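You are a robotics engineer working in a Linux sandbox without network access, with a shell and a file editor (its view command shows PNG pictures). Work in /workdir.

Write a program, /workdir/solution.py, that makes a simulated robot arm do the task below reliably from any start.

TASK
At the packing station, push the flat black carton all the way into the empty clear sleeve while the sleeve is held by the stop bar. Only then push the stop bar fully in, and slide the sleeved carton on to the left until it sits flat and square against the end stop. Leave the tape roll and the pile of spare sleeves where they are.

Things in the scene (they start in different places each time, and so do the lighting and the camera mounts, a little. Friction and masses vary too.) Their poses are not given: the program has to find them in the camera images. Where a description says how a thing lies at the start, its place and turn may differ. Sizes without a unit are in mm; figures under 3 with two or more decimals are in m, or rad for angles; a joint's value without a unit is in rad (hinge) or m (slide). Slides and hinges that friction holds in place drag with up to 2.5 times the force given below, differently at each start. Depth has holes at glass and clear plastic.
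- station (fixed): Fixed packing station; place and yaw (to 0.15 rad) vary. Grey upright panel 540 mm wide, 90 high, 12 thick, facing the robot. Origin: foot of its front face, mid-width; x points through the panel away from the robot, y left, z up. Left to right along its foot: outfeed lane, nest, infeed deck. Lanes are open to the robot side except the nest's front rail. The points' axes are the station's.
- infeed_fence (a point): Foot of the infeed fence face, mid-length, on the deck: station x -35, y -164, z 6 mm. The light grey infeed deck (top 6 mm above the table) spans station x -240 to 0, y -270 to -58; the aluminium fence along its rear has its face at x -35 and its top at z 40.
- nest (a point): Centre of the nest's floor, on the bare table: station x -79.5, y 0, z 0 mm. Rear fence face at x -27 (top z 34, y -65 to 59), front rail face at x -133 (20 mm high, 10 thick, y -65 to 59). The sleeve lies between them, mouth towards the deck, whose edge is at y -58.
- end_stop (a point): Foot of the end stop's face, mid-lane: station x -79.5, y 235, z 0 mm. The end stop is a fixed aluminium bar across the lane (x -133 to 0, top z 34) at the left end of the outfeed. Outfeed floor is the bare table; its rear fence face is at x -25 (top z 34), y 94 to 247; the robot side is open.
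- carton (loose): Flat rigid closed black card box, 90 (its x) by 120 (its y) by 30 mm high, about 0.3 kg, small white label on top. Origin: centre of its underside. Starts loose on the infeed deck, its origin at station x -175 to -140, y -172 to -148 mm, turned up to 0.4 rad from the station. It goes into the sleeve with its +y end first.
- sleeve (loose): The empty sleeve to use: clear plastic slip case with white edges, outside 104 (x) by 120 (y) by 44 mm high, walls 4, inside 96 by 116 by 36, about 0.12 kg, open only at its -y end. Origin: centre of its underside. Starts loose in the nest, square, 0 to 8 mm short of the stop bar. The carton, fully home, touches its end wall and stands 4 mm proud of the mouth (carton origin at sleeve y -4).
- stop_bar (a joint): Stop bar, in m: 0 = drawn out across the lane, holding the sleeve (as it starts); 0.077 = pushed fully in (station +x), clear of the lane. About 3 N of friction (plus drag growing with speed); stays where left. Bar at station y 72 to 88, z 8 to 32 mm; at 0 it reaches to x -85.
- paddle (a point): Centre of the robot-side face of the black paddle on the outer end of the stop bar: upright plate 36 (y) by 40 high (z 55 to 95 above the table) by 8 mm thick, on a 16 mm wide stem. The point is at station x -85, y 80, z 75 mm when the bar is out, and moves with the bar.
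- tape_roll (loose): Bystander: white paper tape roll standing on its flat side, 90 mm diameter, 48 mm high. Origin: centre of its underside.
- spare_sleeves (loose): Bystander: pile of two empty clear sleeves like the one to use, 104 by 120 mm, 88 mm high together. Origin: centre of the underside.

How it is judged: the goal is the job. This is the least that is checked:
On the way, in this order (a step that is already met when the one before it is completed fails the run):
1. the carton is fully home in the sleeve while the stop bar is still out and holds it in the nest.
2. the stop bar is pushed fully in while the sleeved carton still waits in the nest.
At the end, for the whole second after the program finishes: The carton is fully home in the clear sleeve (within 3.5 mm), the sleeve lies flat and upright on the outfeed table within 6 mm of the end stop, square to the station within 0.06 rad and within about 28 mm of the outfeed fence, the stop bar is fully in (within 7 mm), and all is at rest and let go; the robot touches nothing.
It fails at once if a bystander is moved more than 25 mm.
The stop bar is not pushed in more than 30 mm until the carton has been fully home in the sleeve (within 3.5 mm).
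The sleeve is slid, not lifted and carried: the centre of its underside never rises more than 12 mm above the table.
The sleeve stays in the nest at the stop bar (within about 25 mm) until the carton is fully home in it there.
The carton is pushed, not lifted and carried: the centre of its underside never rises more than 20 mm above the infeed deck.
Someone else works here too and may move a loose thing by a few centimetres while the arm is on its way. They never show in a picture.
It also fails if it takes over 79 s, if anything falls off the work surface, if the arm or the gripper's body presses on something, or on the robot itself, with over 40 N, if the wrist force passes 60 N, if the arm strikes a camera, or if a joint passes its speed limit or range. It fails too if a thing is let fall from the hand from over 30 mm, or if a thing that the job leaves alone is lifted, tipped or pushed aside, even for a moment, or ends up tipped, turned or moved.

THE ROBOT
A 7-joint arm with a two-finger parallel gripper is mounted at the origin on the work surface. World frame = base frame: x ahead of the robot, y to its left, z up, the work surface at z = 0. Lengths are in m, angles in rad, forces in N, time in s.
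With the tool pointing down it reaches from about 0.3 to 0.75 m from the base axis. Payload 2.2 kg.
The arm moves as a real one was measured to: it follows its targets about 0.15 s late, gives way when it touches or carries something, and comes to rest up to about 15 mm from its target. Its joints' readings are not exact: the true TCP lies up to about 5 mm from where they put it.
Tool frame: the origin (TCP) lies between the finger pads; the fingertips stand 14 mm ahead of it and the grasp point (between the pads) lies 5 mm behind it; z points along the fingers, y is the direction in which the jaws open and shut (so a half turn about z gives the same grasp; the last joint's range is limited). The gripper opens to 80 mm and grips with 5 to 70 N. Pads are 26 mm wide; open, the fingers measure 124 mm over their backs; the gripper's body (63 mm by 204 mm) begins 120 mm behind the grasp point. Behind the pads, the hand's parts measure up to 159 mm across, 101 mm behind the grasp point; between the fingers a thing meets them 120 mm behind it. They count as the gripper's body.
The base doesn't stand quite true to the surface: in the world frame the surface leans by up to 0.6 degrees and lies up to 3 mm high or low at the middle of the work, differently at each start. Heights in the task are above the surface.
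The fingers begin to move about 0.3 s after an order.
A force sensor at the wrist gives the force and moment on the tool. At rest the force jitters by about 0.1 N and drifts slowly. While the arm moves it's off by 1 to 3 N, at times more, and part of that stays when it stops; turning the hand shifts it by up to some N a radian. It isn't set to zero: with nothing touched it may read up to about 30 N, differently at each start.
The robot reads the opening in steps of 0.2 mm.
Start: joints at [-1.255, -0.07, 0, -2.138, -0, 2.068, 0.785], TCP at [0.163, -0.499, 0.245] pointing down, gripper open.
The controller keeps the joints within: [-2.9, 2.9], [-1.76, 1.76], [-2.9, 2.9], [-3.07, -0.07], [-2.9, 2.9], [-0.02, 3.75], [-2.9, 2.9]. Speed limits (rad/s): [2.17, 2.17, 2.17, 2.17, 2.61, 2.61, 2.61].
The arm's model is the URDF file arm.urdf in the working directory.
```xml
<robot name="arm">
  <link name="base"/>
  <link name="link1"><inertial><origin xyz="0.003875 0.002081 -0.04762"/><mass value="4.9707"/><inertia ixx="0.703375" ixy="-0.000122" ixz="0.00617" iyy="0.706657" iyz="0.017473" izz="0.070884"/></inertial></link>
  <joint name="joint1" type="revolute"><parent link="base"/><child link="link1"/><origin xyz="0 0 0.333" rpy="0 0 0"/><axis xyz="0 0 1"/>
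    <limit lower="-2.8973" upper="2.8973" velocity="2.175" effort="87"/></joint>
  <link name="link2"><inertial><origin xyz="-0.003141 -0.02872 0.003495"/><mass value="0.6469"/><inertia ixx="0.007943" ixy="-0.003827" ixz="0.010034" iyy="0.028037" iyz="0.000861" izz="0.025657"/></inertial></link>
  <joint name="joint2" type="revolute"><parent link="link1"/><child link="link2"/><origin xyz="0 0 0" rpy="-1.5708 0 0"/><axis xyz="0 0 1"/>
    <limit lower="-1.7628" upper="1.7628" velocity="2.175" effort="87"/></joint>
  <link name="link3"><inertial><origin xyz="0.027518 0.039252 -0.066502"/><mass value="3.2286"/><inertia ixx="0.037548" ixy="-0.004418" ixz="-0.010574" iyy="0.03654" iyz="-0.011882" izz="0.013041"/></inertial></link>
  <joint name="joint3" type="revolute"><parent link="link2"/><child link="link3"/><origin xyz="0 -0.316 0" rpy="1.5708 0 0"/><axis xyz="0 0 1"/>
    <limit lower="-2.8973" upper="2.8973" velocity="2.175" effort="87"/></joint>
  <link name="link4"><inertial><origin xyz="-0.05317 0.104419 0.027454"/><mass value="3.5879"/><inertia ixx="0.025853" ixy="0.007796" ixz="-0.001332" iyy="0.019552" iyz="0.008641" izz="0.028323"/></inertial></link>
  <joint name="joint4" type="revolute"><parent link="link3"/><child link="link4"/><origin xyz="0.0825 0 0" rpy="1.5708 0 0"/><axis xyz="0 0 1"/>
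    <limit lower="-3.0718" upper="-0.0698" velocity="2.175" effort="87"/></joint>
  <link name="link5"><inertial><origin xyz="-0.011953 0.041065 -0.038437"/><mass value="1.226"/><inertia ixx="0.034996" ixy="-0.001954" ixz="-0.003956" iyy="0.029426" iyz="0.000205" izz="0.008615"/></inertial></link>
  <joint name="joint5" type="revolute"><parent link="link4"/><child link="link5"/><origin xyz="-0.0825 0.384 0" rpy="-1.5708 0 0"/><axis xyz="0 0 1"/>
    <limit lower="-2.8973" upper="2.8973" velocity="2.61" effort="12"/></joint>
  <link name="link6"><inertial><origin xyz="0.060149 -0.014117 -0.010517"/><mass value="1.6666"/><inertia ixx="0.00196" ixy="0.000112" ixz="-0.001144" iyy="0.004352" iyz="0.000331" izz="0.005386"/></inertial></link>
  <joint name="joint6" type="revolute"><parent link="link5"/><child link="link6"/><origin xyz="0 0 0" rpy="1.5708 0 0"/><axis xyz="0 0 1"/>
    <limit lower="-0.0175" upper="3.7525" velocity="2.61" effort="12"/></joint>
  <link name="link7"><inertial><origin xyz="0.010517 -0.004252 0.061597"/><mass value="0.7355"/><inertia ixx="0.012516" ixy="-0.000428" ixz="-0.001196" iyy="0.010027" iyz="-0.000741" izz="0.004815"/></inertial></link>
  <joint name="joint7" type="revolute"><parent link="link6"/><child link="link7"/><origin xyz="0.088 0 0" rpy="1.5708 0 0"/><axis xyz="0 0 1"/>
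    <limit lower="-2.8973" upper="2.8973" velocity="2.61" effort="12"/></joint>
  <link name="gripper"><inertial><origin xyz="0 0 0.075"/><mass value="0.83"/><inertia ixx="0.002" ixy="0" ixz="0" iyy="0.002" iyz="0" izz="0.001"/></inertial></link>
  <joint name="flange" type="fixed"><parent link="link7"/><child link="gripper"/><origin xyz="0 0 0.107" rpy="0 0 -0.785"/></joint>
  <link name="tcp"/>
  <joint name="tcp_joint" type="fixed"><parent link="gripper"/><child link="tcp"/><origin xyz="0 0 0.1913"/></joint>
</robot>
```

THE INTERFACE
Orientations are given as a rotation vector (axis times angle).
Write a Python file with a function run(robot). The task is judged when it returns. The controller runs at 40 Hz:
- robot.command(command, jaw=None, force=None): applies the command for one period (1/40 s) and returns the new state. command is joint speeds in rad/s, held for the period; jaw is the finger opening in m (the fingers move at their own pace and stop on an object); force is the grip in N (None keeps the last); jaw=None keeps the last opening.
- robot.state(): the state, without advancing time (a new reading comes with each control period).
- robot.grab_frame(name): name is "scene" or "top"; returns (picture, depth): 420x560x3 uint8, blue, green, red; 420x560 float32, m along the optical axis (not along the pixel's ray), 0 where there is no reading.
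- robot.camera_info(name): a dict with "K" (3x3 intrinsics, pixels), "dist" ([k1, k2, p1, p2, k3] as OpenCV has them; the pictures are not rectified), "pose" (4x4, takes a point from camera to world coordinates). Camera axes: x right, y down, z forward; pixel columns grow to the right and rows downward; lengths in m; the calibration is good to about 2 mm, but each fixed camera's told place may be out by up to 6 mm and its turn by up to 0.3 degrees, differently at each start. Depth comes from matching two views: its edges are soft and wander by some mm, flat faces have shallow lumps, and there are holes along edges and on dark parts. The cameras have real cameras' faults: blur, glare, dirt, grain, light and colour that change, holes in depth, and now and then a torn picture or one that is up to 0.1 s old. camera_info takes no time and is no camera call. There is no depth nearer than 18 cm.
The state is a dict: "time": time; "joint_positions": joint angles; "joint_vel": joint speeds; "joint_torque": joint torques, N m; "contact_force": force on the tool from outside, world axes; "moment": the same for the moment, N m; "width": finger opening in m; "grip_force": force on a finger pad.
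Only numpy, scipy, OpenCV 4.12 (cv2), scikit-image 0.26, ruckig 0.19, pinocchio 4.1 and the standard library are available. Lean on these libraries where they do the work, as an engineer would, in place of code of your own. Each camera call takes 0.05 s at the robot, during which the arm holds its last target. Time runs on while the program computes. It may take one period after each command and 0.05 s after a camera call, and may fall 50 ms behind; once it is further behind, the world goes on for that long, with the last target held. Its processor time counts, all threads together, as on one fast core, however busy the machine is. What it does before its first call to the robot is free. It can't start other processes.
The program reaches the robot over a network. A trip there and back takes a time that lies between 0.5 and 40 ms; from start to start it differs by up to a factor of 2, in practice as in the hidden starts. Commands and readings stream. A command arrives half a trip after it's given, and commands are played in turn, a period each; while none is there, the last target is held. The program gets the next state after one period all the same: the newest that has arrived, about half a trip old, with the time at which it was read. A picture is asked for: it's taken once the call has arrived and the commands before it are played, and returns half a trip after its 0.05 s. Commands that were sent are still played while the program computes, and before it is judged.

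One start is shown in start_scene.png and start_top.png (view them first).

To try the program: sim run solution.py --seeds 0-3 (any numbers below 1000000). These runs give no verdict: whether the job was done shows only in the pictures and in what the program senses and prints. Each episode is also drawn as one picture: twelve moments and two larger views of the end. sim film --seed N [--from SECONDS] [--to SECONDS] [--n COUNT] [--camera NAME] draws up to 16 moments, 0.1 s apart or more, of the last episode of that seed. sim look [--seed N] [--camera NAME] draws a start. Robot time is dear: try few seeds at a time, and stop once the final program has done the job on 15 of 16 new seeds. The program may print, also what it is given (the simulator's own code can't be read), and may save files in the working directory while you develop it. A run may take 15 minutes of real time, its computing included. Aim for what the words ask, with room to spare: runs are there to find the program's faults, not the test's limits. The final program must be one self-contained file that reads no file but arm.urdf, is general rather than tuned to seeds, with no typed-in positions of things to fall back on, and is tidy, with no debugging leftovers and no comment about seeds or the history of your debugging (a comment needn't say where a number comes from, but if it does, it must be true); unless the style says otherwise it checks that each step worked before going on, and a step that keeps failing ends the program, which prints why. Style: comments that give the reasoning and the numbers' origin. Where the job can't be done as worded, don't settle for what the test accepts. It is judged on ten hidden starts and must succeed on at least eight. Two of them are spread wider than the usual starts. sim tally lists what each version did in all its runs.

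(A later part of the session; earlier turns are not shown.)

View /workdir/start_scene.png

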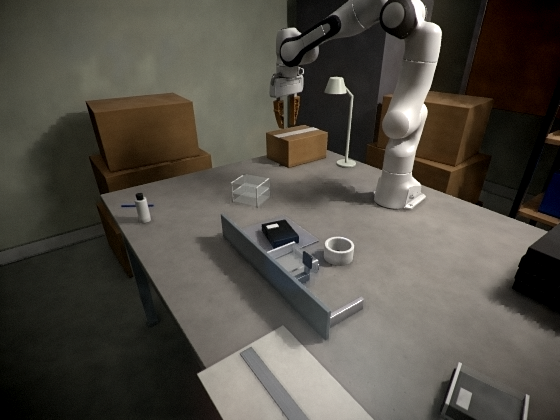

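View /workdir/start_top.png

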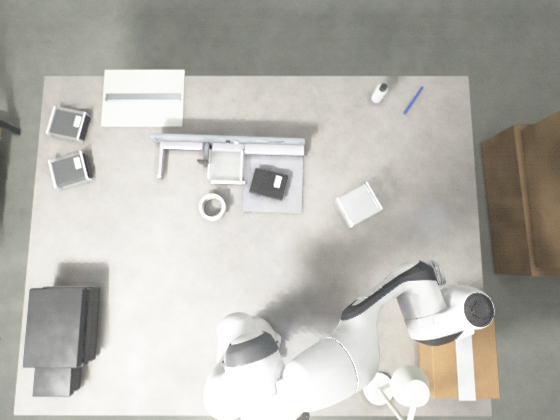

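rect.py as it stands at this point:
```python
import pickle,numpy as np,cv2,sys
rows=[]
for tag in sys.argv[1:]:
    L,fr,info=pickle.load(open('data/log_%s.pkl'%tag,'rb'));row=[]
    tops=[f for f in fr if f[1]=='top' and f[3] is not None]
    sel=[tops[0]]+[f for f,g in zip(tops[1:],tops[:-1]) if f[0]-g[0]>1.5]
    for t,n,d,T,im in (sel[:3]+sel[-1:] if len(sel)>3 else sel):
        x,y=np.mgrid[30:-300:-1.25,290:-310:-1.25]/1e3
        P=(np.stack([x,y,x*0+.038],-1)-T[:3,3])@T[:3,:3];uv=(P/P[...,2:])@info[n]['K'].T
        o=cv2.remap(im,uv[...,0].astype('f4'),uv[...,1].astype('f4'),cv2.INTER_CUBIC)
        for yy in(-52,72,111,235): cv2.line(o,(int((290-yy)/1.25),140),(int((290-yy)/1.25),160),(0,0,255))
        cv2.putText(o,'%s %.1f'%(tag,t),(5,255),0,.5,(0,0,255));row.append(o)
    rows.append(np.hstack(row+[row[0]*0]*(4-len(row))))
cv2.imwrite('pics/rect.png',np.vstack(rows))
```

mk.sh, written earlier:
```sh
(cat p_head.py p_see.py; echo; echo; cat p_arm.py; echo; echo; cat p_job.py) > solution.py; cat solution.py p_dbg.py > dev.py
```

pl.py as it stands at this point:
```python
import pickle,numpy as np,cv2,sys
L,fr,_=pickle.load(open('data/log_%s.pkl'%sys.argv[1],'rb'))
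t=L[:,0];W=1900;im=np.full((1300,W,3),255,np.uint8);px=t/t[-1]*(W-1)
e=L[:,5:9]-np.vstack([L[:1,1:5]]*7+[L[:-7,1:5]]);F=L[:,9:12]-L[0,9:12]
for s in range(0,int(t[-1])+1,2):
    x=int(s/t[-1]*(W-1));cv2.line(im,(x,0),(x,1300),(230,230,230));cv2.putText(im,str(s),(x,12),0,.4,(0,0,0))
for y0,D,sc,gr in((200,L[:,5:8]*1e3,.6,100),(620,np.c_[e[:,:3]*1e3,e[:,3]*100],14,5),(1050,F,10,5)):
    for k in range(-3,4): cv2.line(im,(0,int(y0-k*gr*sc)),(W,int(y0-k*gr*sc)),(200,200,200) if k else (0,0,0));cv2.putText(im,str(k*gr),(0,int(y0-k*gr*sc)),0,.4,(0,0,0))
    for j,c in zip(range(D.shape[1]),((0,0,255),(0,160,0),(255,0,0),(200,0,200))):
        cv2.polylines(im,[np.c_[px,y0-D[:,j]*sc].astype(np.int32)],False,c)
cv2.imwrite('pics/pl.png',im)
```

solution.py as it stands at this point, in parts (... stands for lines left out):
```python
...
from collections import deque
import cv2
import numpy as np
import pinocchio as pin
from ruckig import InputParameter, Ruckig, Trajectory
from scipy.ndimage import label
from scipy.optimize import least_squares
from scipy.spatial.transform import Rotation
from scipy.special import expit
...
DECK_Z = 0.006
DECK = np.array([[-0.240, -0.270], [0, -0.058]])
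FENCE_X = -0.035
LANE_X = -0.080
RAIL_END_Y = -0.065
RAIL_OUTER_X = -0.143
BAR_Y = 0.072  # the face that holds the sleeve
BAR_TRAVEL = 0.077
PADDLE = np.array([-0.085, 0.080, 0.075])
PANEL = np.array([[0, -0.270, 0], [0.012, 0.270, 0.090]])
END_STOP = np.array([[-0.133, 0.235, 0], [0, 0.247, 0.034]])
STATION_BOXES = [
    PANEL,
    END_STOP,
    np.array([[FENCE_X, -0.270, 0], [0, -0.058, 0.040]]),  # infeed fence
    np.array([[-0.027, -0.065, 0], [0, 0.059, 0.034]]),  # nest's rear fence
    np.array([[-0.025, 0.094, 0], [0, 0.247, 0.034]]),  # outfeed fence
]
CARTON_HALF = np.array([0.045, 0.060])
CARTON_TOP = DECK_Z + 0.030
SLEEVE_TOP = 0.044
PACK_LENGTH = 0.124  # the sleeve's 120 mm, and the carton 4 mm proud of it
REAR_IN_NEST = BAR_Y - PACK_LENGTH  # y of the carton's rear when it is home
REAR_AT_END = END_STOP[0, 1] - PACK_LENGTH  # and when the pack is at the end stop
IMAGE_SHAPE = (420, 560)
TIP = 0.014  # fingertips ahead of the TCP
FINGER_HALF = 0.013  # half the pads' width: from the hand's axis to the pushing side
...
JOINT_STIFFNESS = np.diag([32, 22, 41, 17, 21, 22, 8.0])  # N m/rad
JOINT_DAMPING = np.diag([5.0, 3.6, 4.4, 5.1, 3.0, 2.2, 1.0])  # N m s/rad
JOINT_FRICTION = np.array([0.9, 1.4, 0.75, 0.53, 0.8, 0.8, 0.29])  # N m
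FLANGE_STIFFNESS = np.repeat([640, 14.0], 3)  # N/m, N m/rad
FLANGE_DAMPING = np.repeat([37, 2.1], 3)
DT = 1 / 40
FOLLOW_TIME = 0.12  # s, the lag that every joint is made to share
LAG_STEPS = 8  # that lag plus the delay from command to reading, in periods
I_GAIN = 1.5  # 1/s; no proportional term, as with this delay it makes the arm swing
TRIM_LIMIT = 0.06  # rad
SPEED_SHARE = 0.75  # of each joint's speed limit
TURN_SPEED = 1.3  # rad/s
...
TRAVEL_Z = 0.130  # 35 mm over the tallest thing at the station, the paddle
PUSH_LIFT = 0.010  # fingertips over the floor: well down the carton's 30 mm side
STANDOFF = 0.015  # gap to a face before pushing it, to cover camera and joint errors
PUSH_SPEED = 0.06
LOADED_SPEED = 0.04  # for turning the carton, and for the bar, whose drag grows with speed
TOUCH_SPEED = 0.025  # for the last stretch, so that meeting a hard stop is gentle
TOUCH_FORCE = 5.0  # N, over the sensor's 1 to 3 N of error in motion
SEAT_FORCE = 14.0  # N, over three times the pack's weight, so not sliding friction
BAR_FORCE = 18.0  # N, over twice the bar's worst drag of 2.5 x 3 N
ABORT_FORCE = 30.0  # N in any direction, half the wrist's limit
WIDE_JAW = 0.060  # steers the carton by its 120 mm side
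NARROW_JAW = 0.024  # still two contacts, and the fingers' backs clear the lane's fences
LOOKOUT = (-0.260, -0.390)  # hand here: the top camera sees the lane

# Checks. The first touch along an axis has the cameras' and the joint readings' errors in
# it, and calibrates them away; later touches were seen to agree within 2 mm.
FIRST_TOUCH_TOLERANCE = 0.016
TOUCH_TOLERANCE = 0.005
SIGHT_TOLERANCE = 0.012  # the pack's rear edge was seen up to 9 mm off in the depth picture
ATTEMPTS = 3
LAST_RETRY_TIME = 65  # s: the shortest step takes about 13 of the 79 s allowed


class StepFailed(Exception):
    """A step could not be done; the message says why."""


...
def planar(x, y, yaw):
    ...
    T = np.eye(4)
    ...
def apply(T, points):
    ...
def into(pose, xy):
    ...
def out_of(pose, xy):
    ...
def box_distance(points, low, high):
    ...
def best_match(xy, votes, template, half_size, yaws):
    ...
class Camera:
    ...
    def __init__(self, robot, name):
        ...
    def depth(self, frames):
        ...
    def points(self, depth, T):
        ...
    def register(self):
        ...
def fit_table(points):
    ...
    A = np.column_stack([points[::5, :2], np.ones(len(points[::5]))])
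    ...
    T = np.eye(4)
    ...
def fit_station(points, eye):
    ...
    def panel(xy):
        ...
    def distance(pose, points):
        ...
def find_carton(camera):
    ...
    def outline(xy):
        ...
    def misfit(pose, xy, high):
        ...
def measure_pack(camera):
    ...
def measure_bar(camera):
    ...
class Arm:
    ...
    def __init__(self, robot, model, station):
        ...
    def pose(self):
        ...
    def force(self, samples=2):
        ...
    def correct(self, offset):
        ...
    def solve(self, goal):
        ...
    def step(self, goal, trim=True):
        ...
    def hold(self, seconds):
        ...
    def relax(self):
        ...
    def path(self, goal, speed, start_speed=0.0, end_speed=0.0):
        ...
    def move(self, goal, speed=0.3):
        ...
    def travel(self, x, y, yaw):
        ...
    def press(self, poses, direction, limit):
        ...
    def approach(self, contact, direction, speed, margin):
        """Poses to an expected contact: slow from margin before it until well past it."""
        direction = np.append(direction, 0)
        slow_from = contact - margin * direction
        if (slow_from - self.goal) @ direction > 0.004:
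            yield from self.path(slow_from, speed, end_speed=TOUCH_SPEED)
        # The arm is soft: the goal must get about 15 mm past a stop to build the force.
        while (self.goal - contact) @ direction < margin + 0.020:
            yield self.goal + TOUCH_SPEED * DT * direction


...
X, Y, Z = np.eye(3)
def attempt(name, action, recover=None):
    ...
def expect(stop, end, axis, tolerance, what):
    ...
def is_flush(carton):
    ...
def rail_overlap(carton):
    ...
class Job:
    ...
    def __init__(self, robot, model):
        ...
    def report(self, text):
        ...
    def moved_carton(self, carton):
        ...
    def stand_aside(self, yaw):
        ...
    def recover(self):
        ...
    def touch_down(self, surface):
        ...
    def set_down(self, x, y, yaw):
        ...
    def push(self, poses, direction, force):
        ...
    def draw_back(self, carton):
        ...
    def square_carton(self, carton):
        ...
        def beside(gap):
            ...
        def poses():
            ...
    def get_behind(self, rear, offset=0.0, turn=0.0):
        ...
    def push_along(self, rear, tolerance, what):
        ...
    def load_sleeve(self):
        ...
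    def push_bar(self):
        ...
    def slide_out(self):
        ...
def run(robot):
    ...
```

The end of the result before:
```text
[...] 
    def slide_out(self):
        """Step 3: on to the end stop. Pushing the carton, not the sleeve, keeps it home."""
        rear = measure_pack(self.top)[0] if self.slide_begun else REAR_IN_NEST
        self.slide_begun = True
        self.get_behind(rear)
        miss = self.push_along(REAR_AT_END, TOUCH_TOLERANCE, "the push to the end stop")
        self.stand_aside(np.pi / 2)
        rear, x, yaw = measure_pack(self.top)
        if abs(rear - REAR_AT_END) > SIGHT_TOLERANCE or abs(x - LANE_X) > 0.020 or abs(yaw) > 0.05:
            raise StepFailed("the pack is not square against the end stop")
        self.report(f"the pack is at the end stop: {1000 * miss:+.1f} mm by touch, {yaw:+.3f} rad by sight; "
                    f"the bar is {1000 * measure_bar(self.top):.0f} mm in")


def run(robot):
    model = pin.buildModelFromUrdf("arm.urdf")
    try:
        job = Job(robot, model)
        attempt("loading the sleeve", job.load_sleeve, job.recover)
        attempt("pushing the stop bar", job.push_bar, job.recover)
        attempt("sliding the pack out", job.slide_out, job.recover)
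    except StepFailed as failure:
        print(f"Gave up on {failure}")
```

```bash
cd /workdir; python3 - <<'E'
import pickle,glob,numpy as np
for f in glob.glob('data/log_*'):
    L=pickle.load(open(f,'rb'))[0];j=np.where(np.linalg.norm(np.diff(L[:,1:3],axis=0),axis=1)>.012)[0]
    print(f,[round(1e3*np.linalg.norm(L[i,1:3]-L[i,5:7]),1) for i in j])
E
sed -i 's/the goal must get about 15 mm past a stop to build the force/the goal must get about 20 mm past a stop to build the force/; s/margin + 0.020:/margin + 0.032:/' p_arm.py
sed -i 's/# s: the shortest step takes about 13 of the 79 s allowed/# s: the last step alone takes about 14 of the 79 s allowed/' p_head.py; sh mk.sh
sim run solution.py --seeds 100-103
```

```text
data/log_283184.pkl [np.float64(20.1), np.float64(17.5), np.float64(18.5), np.float64(17.4)]
data/log_020074.pkl [np.float64(20.5), np.float64(18.5), np.float64(20.7), np.float64(18.2)]
data/log_258246.pkl [np.float64(20.4), np.float64(18.1), np.float64(18.5), np.float64(15.1), np.float64(18.5), np.float64(19.7)]
data/log_360622.pkl [np.float64(26.4), np.float64(22.3), np.float64(18.4), np.float64(18.4), np.float64(18.1)]
data/log_026634.pkl [np.float64(21.3), np.float64(19.4), np.float64(20.0), np.float64(19.5)]
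seed 100: ran (51.58 s, 0.48 s of it while the program computed)
  peaks (forces smoothed over 0.04 s; joint_speed as a share of its limit): {'wrist_N': 20.61, 'joint_speed': 0.66}
  printed:
     14.4 s  the carton is flush with the fence: +1.0 mm by touch
     27.5 s  the carton is home: +1.5 mm by touch, -0.2 mm by sight
     36.0 s  the stop bar is in
     50.0 s  the pack is at the end stop: -0.2 mm by touch, +0.004 rad by sight; the bar is 77 mm in
seed 101: ran (50.97 s, 0.53 s of it while the program computed)
  peaks (forces smoothed over 0.04 s; joint_speed as a share of its limit): {'wrist_N': 20.67, 'joint_speed': 0.66}
  printed:
     13.9 s  the carton is flush with the fence: -2.4 mm by touch
     26.9 s  the carton is home: -2.2 mm by touch, -2.7 mm by sight
     35.3 s  the stop bar is in
     49.4 s  the pack is at the end stop: +0.1 mm by touch, +0.024 rad by sight; the bar is 77 mm in
seed 102: ran (50.21 s, 0.45 s of it while the program computed)
  peaks (forces smoothed over 0.04 s; joint_speed as a share of its limit): {'wrist_N': 20.38, 'joint_speed': 0.66}
  printed:
     13.4 s  the carton is flush with the fence: -1.9 mm by touch
     26.3 s  the carton is home: -3.3 mm by touch, -2.4 mm by sight
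     34.6 s  the stop bar is in
     48.6 s  the pack is at the end stop: +0.1 mm by touch, +0.036 rad by sight; the bar is 77 mm in
seed 103: ran (50.67 s, 0.49 s of it while the program computed)
  peaks (forces smoothed over 0.04 s; joint_speed as a share of its limit): {'wrist_N': 21.03, 'joint_speed': 0.62}
  printed:
     13.7 s  the carton is flush with the fence: -0.7 mm by touch
     26.5 s  the carton is home: -5.5 mm by touch, -0.6 mm by sight
     35.0 s  the stop bar is in
     49.0 s  the pack is at the end stop: +0.1 mm by touch, +0.003 rad by sight; the bar is 77 mm in
seed 100 drawn, picture: /workdir/pics/film_20_100.png
seed 101 drawn, picture: /workdir/pics/film_20_101.png
seed 102 drawn, picture: /workdir/pics/film_20_102.png
seed 103 drawn, picture: /workdir/pics/film_20_103.png
4 run
```

View /workdir/pics/film_20_102.png

```bash
cd /workdir; cat > ends.py <<'E'
import cv2,sys,numpy as np
t=[]
for f in sys.argv[1:]:
    im=cv2.imread(f);o=cv2.resize(im[675+120:675+280,140:440],None,fx=3,fy=3,interpolation=cv2.INTER_CUBIC);cv2.putText(o,f[5:],(5,20),0,.6,(0,0,255));t.append(o)
if len(t)%2:t.append(t[0]*0)
cv2.imwrite('pics/ends.png',np.vstack([np.hstack(t[i:i+2]) for i in range(0,len(t),2)]))
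E
python3 ends.py pics/film_20_*
```

View /workdir/pics/ends.png

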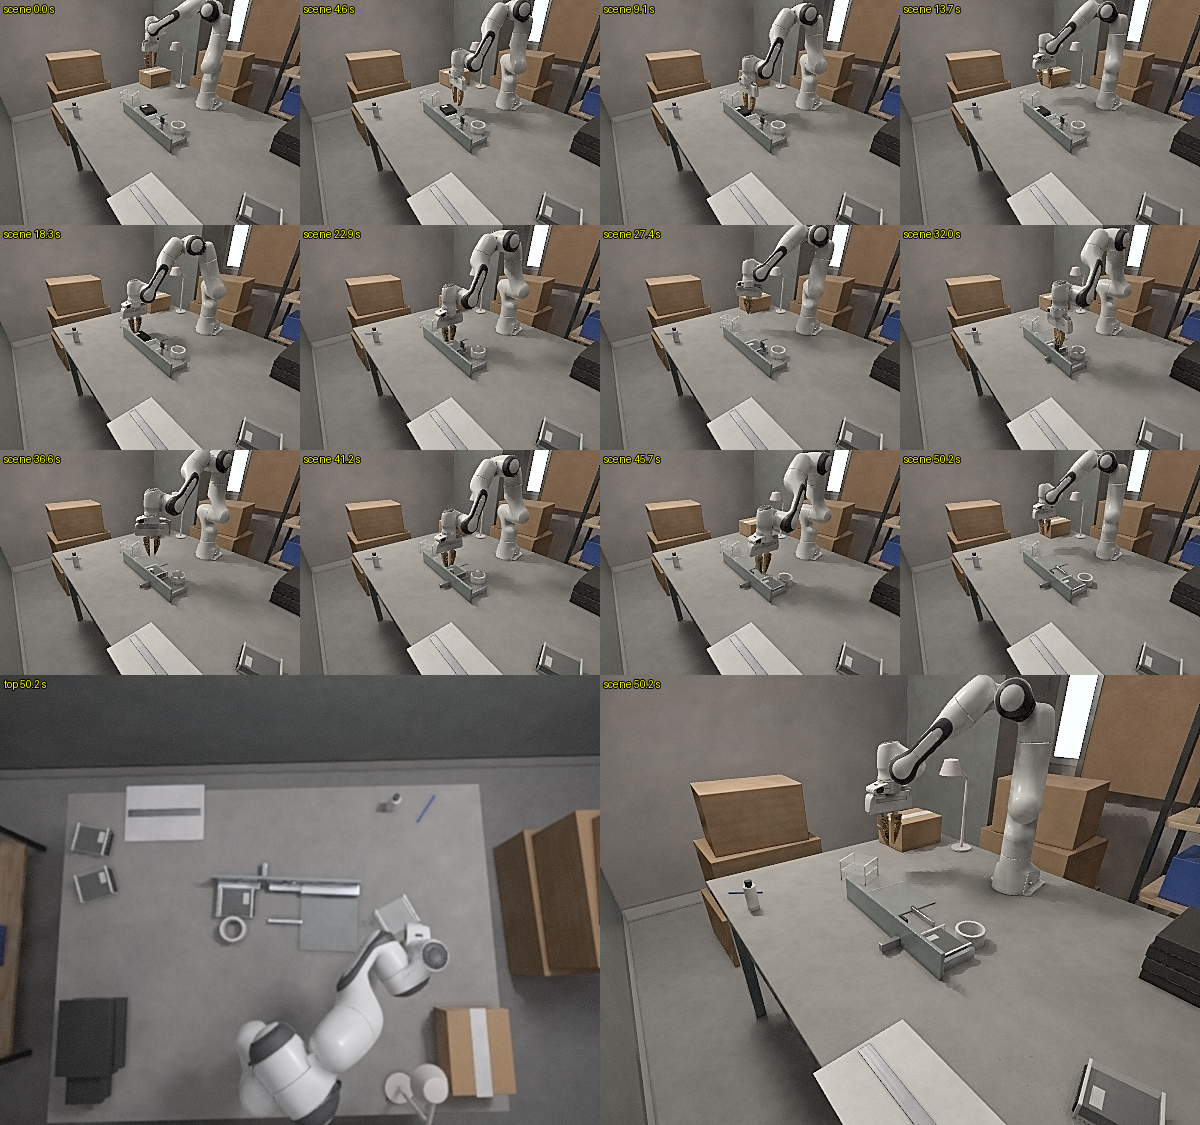

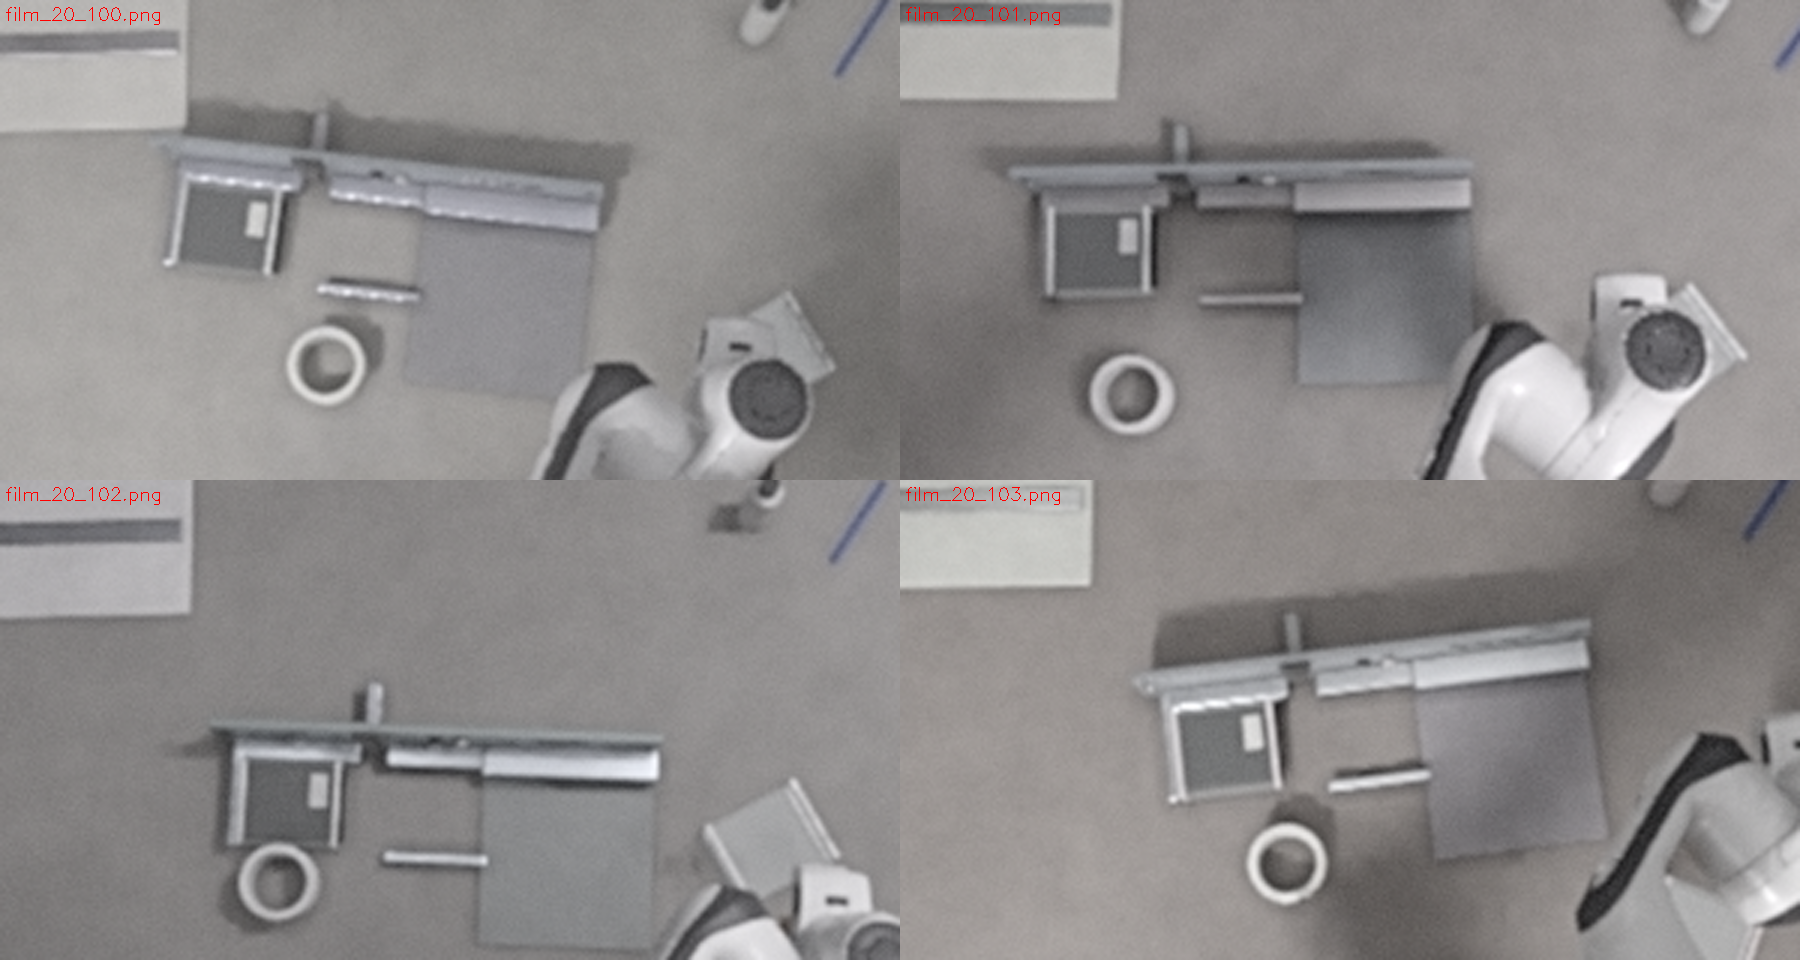

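```bash
cd /workdir; sim run dev.py --seeds 102 | tee o.txt; T=$(awk '/^ *log /{print $2}' o.txt); python3 rect.py $T; python3 pl.py $T; cat > tape.py <<'E'
import pickle,sys,glob
exec(open('solution.py').read())
for f in ['data/log_%s.pkl'%t for t in sys.argv[1:]] or glob.glob('data/log_*'):
  L,fr,info=pickle.load(open(f,'rb'))
  class R:
    def camera_info(s,n): return info[n]
  c=Camera(R(),'top');out=[]
  tops=[x for x in fr if x[1]=='top' and x[3] is not None]
  for t,n,d,T,im in (tops[0],tops[-1]):
    P=c.points(d,T);p=P[(P[:,2]>.03)&(P[:,2]<.06)&(P[:,0]<-.146)&(P[:,0]>-.36)&(P[:,1]>-.06)&(P[:,1]<.3),:2]
    r=least_squares(lambda k:np.linalg.norm(p-k,axis=1)-.04,np.median(p,0),loss='cauchy',f_scale=.004).x;out.append(r*1e3)
  m=(L[:,0]>L[-1,0]-9)&(L[:,7]<.03)&(L[:,6]>-.06)
  print(f,np.round(out,1).tolist(),'hand x in slide',np.round([L[m,5].min()*1e3,L[m,5].max()*1e3],1))
E
python3 tape.py; echo $T
```

View /workdir/pics/rect.png

```text
seed 102: ran (50.28 s, 0.53 s of it while the program computed)
  peaks (forces smoothed over 0.04 s; joint_speed as a share of its limit): {'wrist_N': 20.44, 'joint_speed': 0.66}
  printed:
     13.5 s  the carton is flush with the fence: -1.9 mm by touch
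     26.3 s  the carton is home: -3.0 mm by touch, -1.5 mm by sight
     34.7 s  the stop bar is in
     48.7 s  the pack is at the end stop: +0.2 mm by touch, +0.037 rad by sight; the bar is 76 mm in
    log 469114
seed 102 drawn, picture: /workdir/pics/film_21_102.png
1 run
data/log_283184.pkl [[-224.7, 40.2], [-225.5, 39.5]] hand x in slide [-80.7 -77.5]
data/log_020074.pkl [[-238.8, 115.7], [-238.9, 116.5]] hand x in slide [-82.5 -79. ]
data/log_258246.pkl [[-208.2, 122.5], [-208.4, 123.3]] hand x in slide [-80.5 -77.8]
data/log_360622.pkl [[-267.2, 81.0], [-266.9, 81.9]] hand x in slide [-81.4 -76.8]
data/log_469114.pkl [[-161.3, 138.5], [-177.6, 183.8]] hand x in slide [-83.8 -77.9]
data/log_026634.pkl [[-261.6, 143.6], [-261.6, 143.2]] hand x in slide [-82.9 -78.6]
469114
```

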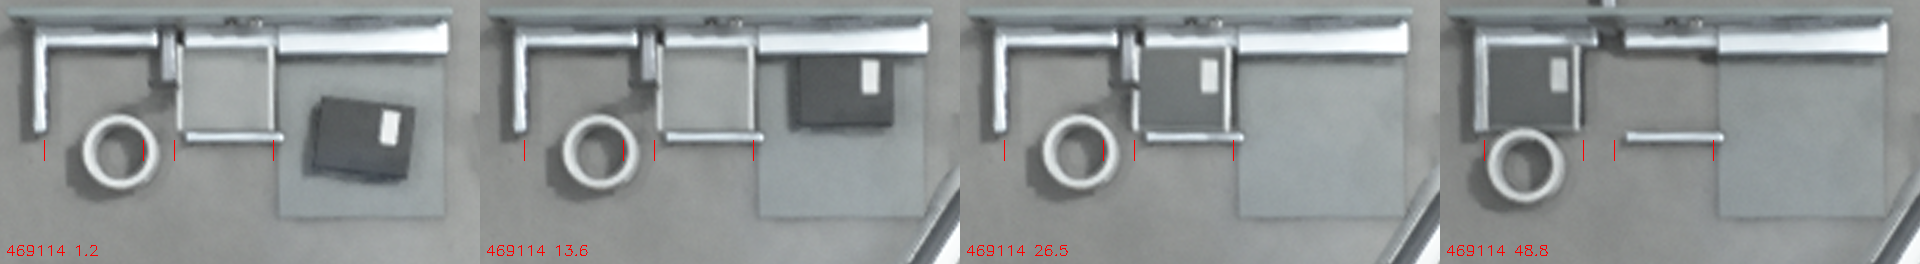

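```bash
cd /workdir; sim look --seed 102 --camera top; cat solution.py > survey.py; cat >> survey.py <<'E'

def run(robot):
    import pickle,time
    j=Job(robot,pin.buildModelFromUrdf("arm.urdf"));c=j.top;S=j.arm.station
    d=c.depth(3);P=c.points(d,c.to_station);k=find_carton(c)
    p=P[(P[:,2]>.03)&(P[:,2]<.06)&(P[:,0]<-.146)&(P[:,0]>-.40)&(P[:,1]>-.06)&(P[:,1]<.3),:2]
    r=least_squares(lambda k:np.linalg.norm(p-k,axis=1)-.04,np.median(p,0),loss='cauchy',f_scale=.004).x
    eye,rays=c.to_station[:3,3],c.rays@c.to_station[:3,:3].T
    xy=eye[:2]+rays[:,:2]*((.088-eye[2])/rays[:,2:])
    h=cv2.erode((d==0).reshape(420,560).astype('u1'),np.ones((5,5))).ravel()>0
    h=xy[h&(xy[:,1]<-.2)&(xy[:,1]>-.7)&(xy[:,0]>-.4)&(xy[:,0]<.1)]
    print('S',(S[:2,3]*1e3).round(),round(np.arctan2(S[1,0],S[0,0]),2),'carton',(k*1e3).round(),'tape',(r*1e3).round(),'world',(apply(S,np.r_[r,0])[:2]*1e3).round(),'spare',(h.mean(0)*1e3).round(),round(h[:,1].max()*1e3))
    pickle.dump((d,c.to_station,robot.camera_info('top'),robot.grab_frame('top')[0],r),open('data/sv_%d.pkl'%time.time_ns(),'wb'))
E
sim run survey.py --seeds 200-239 | grep -v -e peaks -e printed -e ': ran'
```

```text
picture: /workdir/pics/look_1.png
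    S [602.  50.] -0.1 carton [-172. -164. -191.] tape [-214.   79.] world [397. 149.] spare [-147. -482.] -425
    S [701.   5.] 0.02 carton [-142. -150.   33.] tape [-318.   97.] world [381.  95.] spare [-263. -372.] -320
    S [666. -81.] 0.06 carton [-167. -154.  208.] tape [-250.  213.] world [405. 118.] spare [-314. -349.] -279
    S [627. 137.] -0.08 carton [-149. -150. -302.] tape [-346.   35.] world [285. 200.] spare [-159. -501.] -441
    S [669.  91.] 0.1 carton [-165. -148.  -62.] tape [-285.   55.] world [381. 119.] spare [-267. -460.] -404
    S [648.  64.] -0.09 carton [-162. -149.   69.] tape [-232.   39.] world [420. 124.] spare [-224. -479.] -424
    S [638.   9.] -0.06 carton [-152. -155.  363.] tape [-219.  127.] world [426. 148.] spare [-200. -448.] -395
    S [652.  49.] 0.02 carton [-150. -149.   74.] tape [-273.  124.] world [377. 167.] spare [-213. -458.] -412
    S [625.   0.] 0.01 carton [-165. -170.  336.] tape [-210.   94.] world [413.  92.] spare [-212. -416.] -357
    S [598.  29.] 0.06 carton [-140. -156.  119.] tape [-216.    2.] world [381.  17.] spare [-192. -416.] -367
    S [617. 152.] 0.03 carton [-145. -156.  361.] tape [-266.   21.] world [350. 163.] spare [-244. -507.] -452
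    S [611.  38.] 0.04 carton [-172. -159. -281.] tape [-144.  150.] world [461. 183.] spare [-177. -441.] -392
    S [600. -70.] 0.08 carton [-166. -156.  392.] tape [-210.  205.] world [374. 117.] spare [-242. -384.] -324
    S [616.  25.] -0.03 carton [-165. -172.  228.] tape [-203.  112.] world [416. 143.] spare [-217. -389.] -332
    S [564. 134.] 0.12 carton [-158. -159. -227.] tape [-268.  116.] world [284. 218.] spare [-221. -522.] -475
    S [597. -58.] 0.1 carton [-143. -166. -216.] tape [-171.  162.] world [410.  85.] spare [-175. -411.] -340
    S [618. -46.] 0.03 carton [-173. -172.  -56.] tape [-230.  198.] world [382. 145.] spare [-222. -366.] -315
    S [693. -28.] 0.05 carton [-143. -172.  187.] tape [-254.  196.] world [430. 156.] spare [-303. -357.] -299
    S [652.  48.] 0.04 carton [-148. -163.  -32.] tape [-241.  136.] world [406. 174.] spare [-234. -382.] -333
    S [680. -36.] 0.15 carton [-147. -167. -368.] tape [-234.  119.] world [431.  47.] spare [-346. -328.] -271
    S [646.  52.] 0.12 carton [-144. -169. -166.] tape [-214.   76.] world [424. 101.] spare [-309. -422.] -364
    S [649. 124.] 0.05 carton [-172. -159.  351.] tape [-331.   74.] world [315. 182.] spare [-271. -522.] -472
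    S [623.   9.] 0.11 carton [-154. -163. -324.] tape [-179.  136.] world [431. 124.] spare [-247. -418.] -364
    S [679. -43.] -0.06 carton [-164. -154.  307.] tape [-294.  198.] world [397. 172.] spare [-262. -392.] -341
    S [603. -16.] -0.12 carton [-161. -168.  323.] tape [-181.  166.] world [443. 171.] spare [-172. -408.] -354
    S [712. -71.] -0.09 carton [-163. -150. -364.] tape [-306.  238.] world [428. 193.] spare [-242. -364.] -298
    S [689. -15.] 0.1 carton [-147. -156.   46.] tape [-221.  214.] world [449. 177.] spare [-328. -349.] -299
    S [552. -32.] -0.04 carton [-170. -170.  347.] tape [-155.  137.] world [402. 111.] spare [-138. -405.] -350
    S [654.  99.] -0.07 carton [-171. -150.  -57.] tape [-246.   28.] world [411. 144.] spare [-232. -520.] -472
    S [542. -66.] -0.09 carton [-160. -159.  262.] tape [-270.  145.] world [286. 102.] spare [-140. -386.] -327
    S [550.  15.] 0.15 carton [-162. -152. -306.] tape [-218.   93.] world [321.  75.] spare [-157. -406.] -356
    S [590.  60.] -0.03 carton [-140. -169.  293.] tape [-146.  136.] world [447. 201.] spare [-129. -427.] -369
    S [682.  17.] -0.07 carton [-155. -170.  257.] tape [-293.  113.] world [398. 152.] spare [-249. -411.] -354
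    S [701.  15.] -0.01 carton [-167. -161.  242.] tape [-272.  202.] world [432. 221.] spare [-251. -422.] -366
    S [617. 153.] -0.06 carton [-159. -158.  303.] tape [-228.   35.] world [392. 202.] spare [-139. -586.] -516
    S [ 582. -131.] -0.12 carton [-153. -157.   45.] tape [-211.  309.] world [410. 202.] spare [  33. -373.] -295
    S [708.  48.] 0.07 carton [-168. -154. -133.] tape [-307.  104.] world [395. 130.] spare [-286. -429.] -373
    S [707.  42.] 0.09 carton [-165. -158. -364.] tape [-274.   98.] world [425. 116.] spare [-328. -382.] -330
    S [590. 130.] 0.03 carton [-151. -163. -170.] tape [-311.   56.] world [277. 178.] spare [-164. -516.] -465
    S [ 677. -110.] -0.03 carton [-142. -162. -374.] tape [-239.  281.] world [446. 179.] spare [-311. -328.] -276
40 run
```

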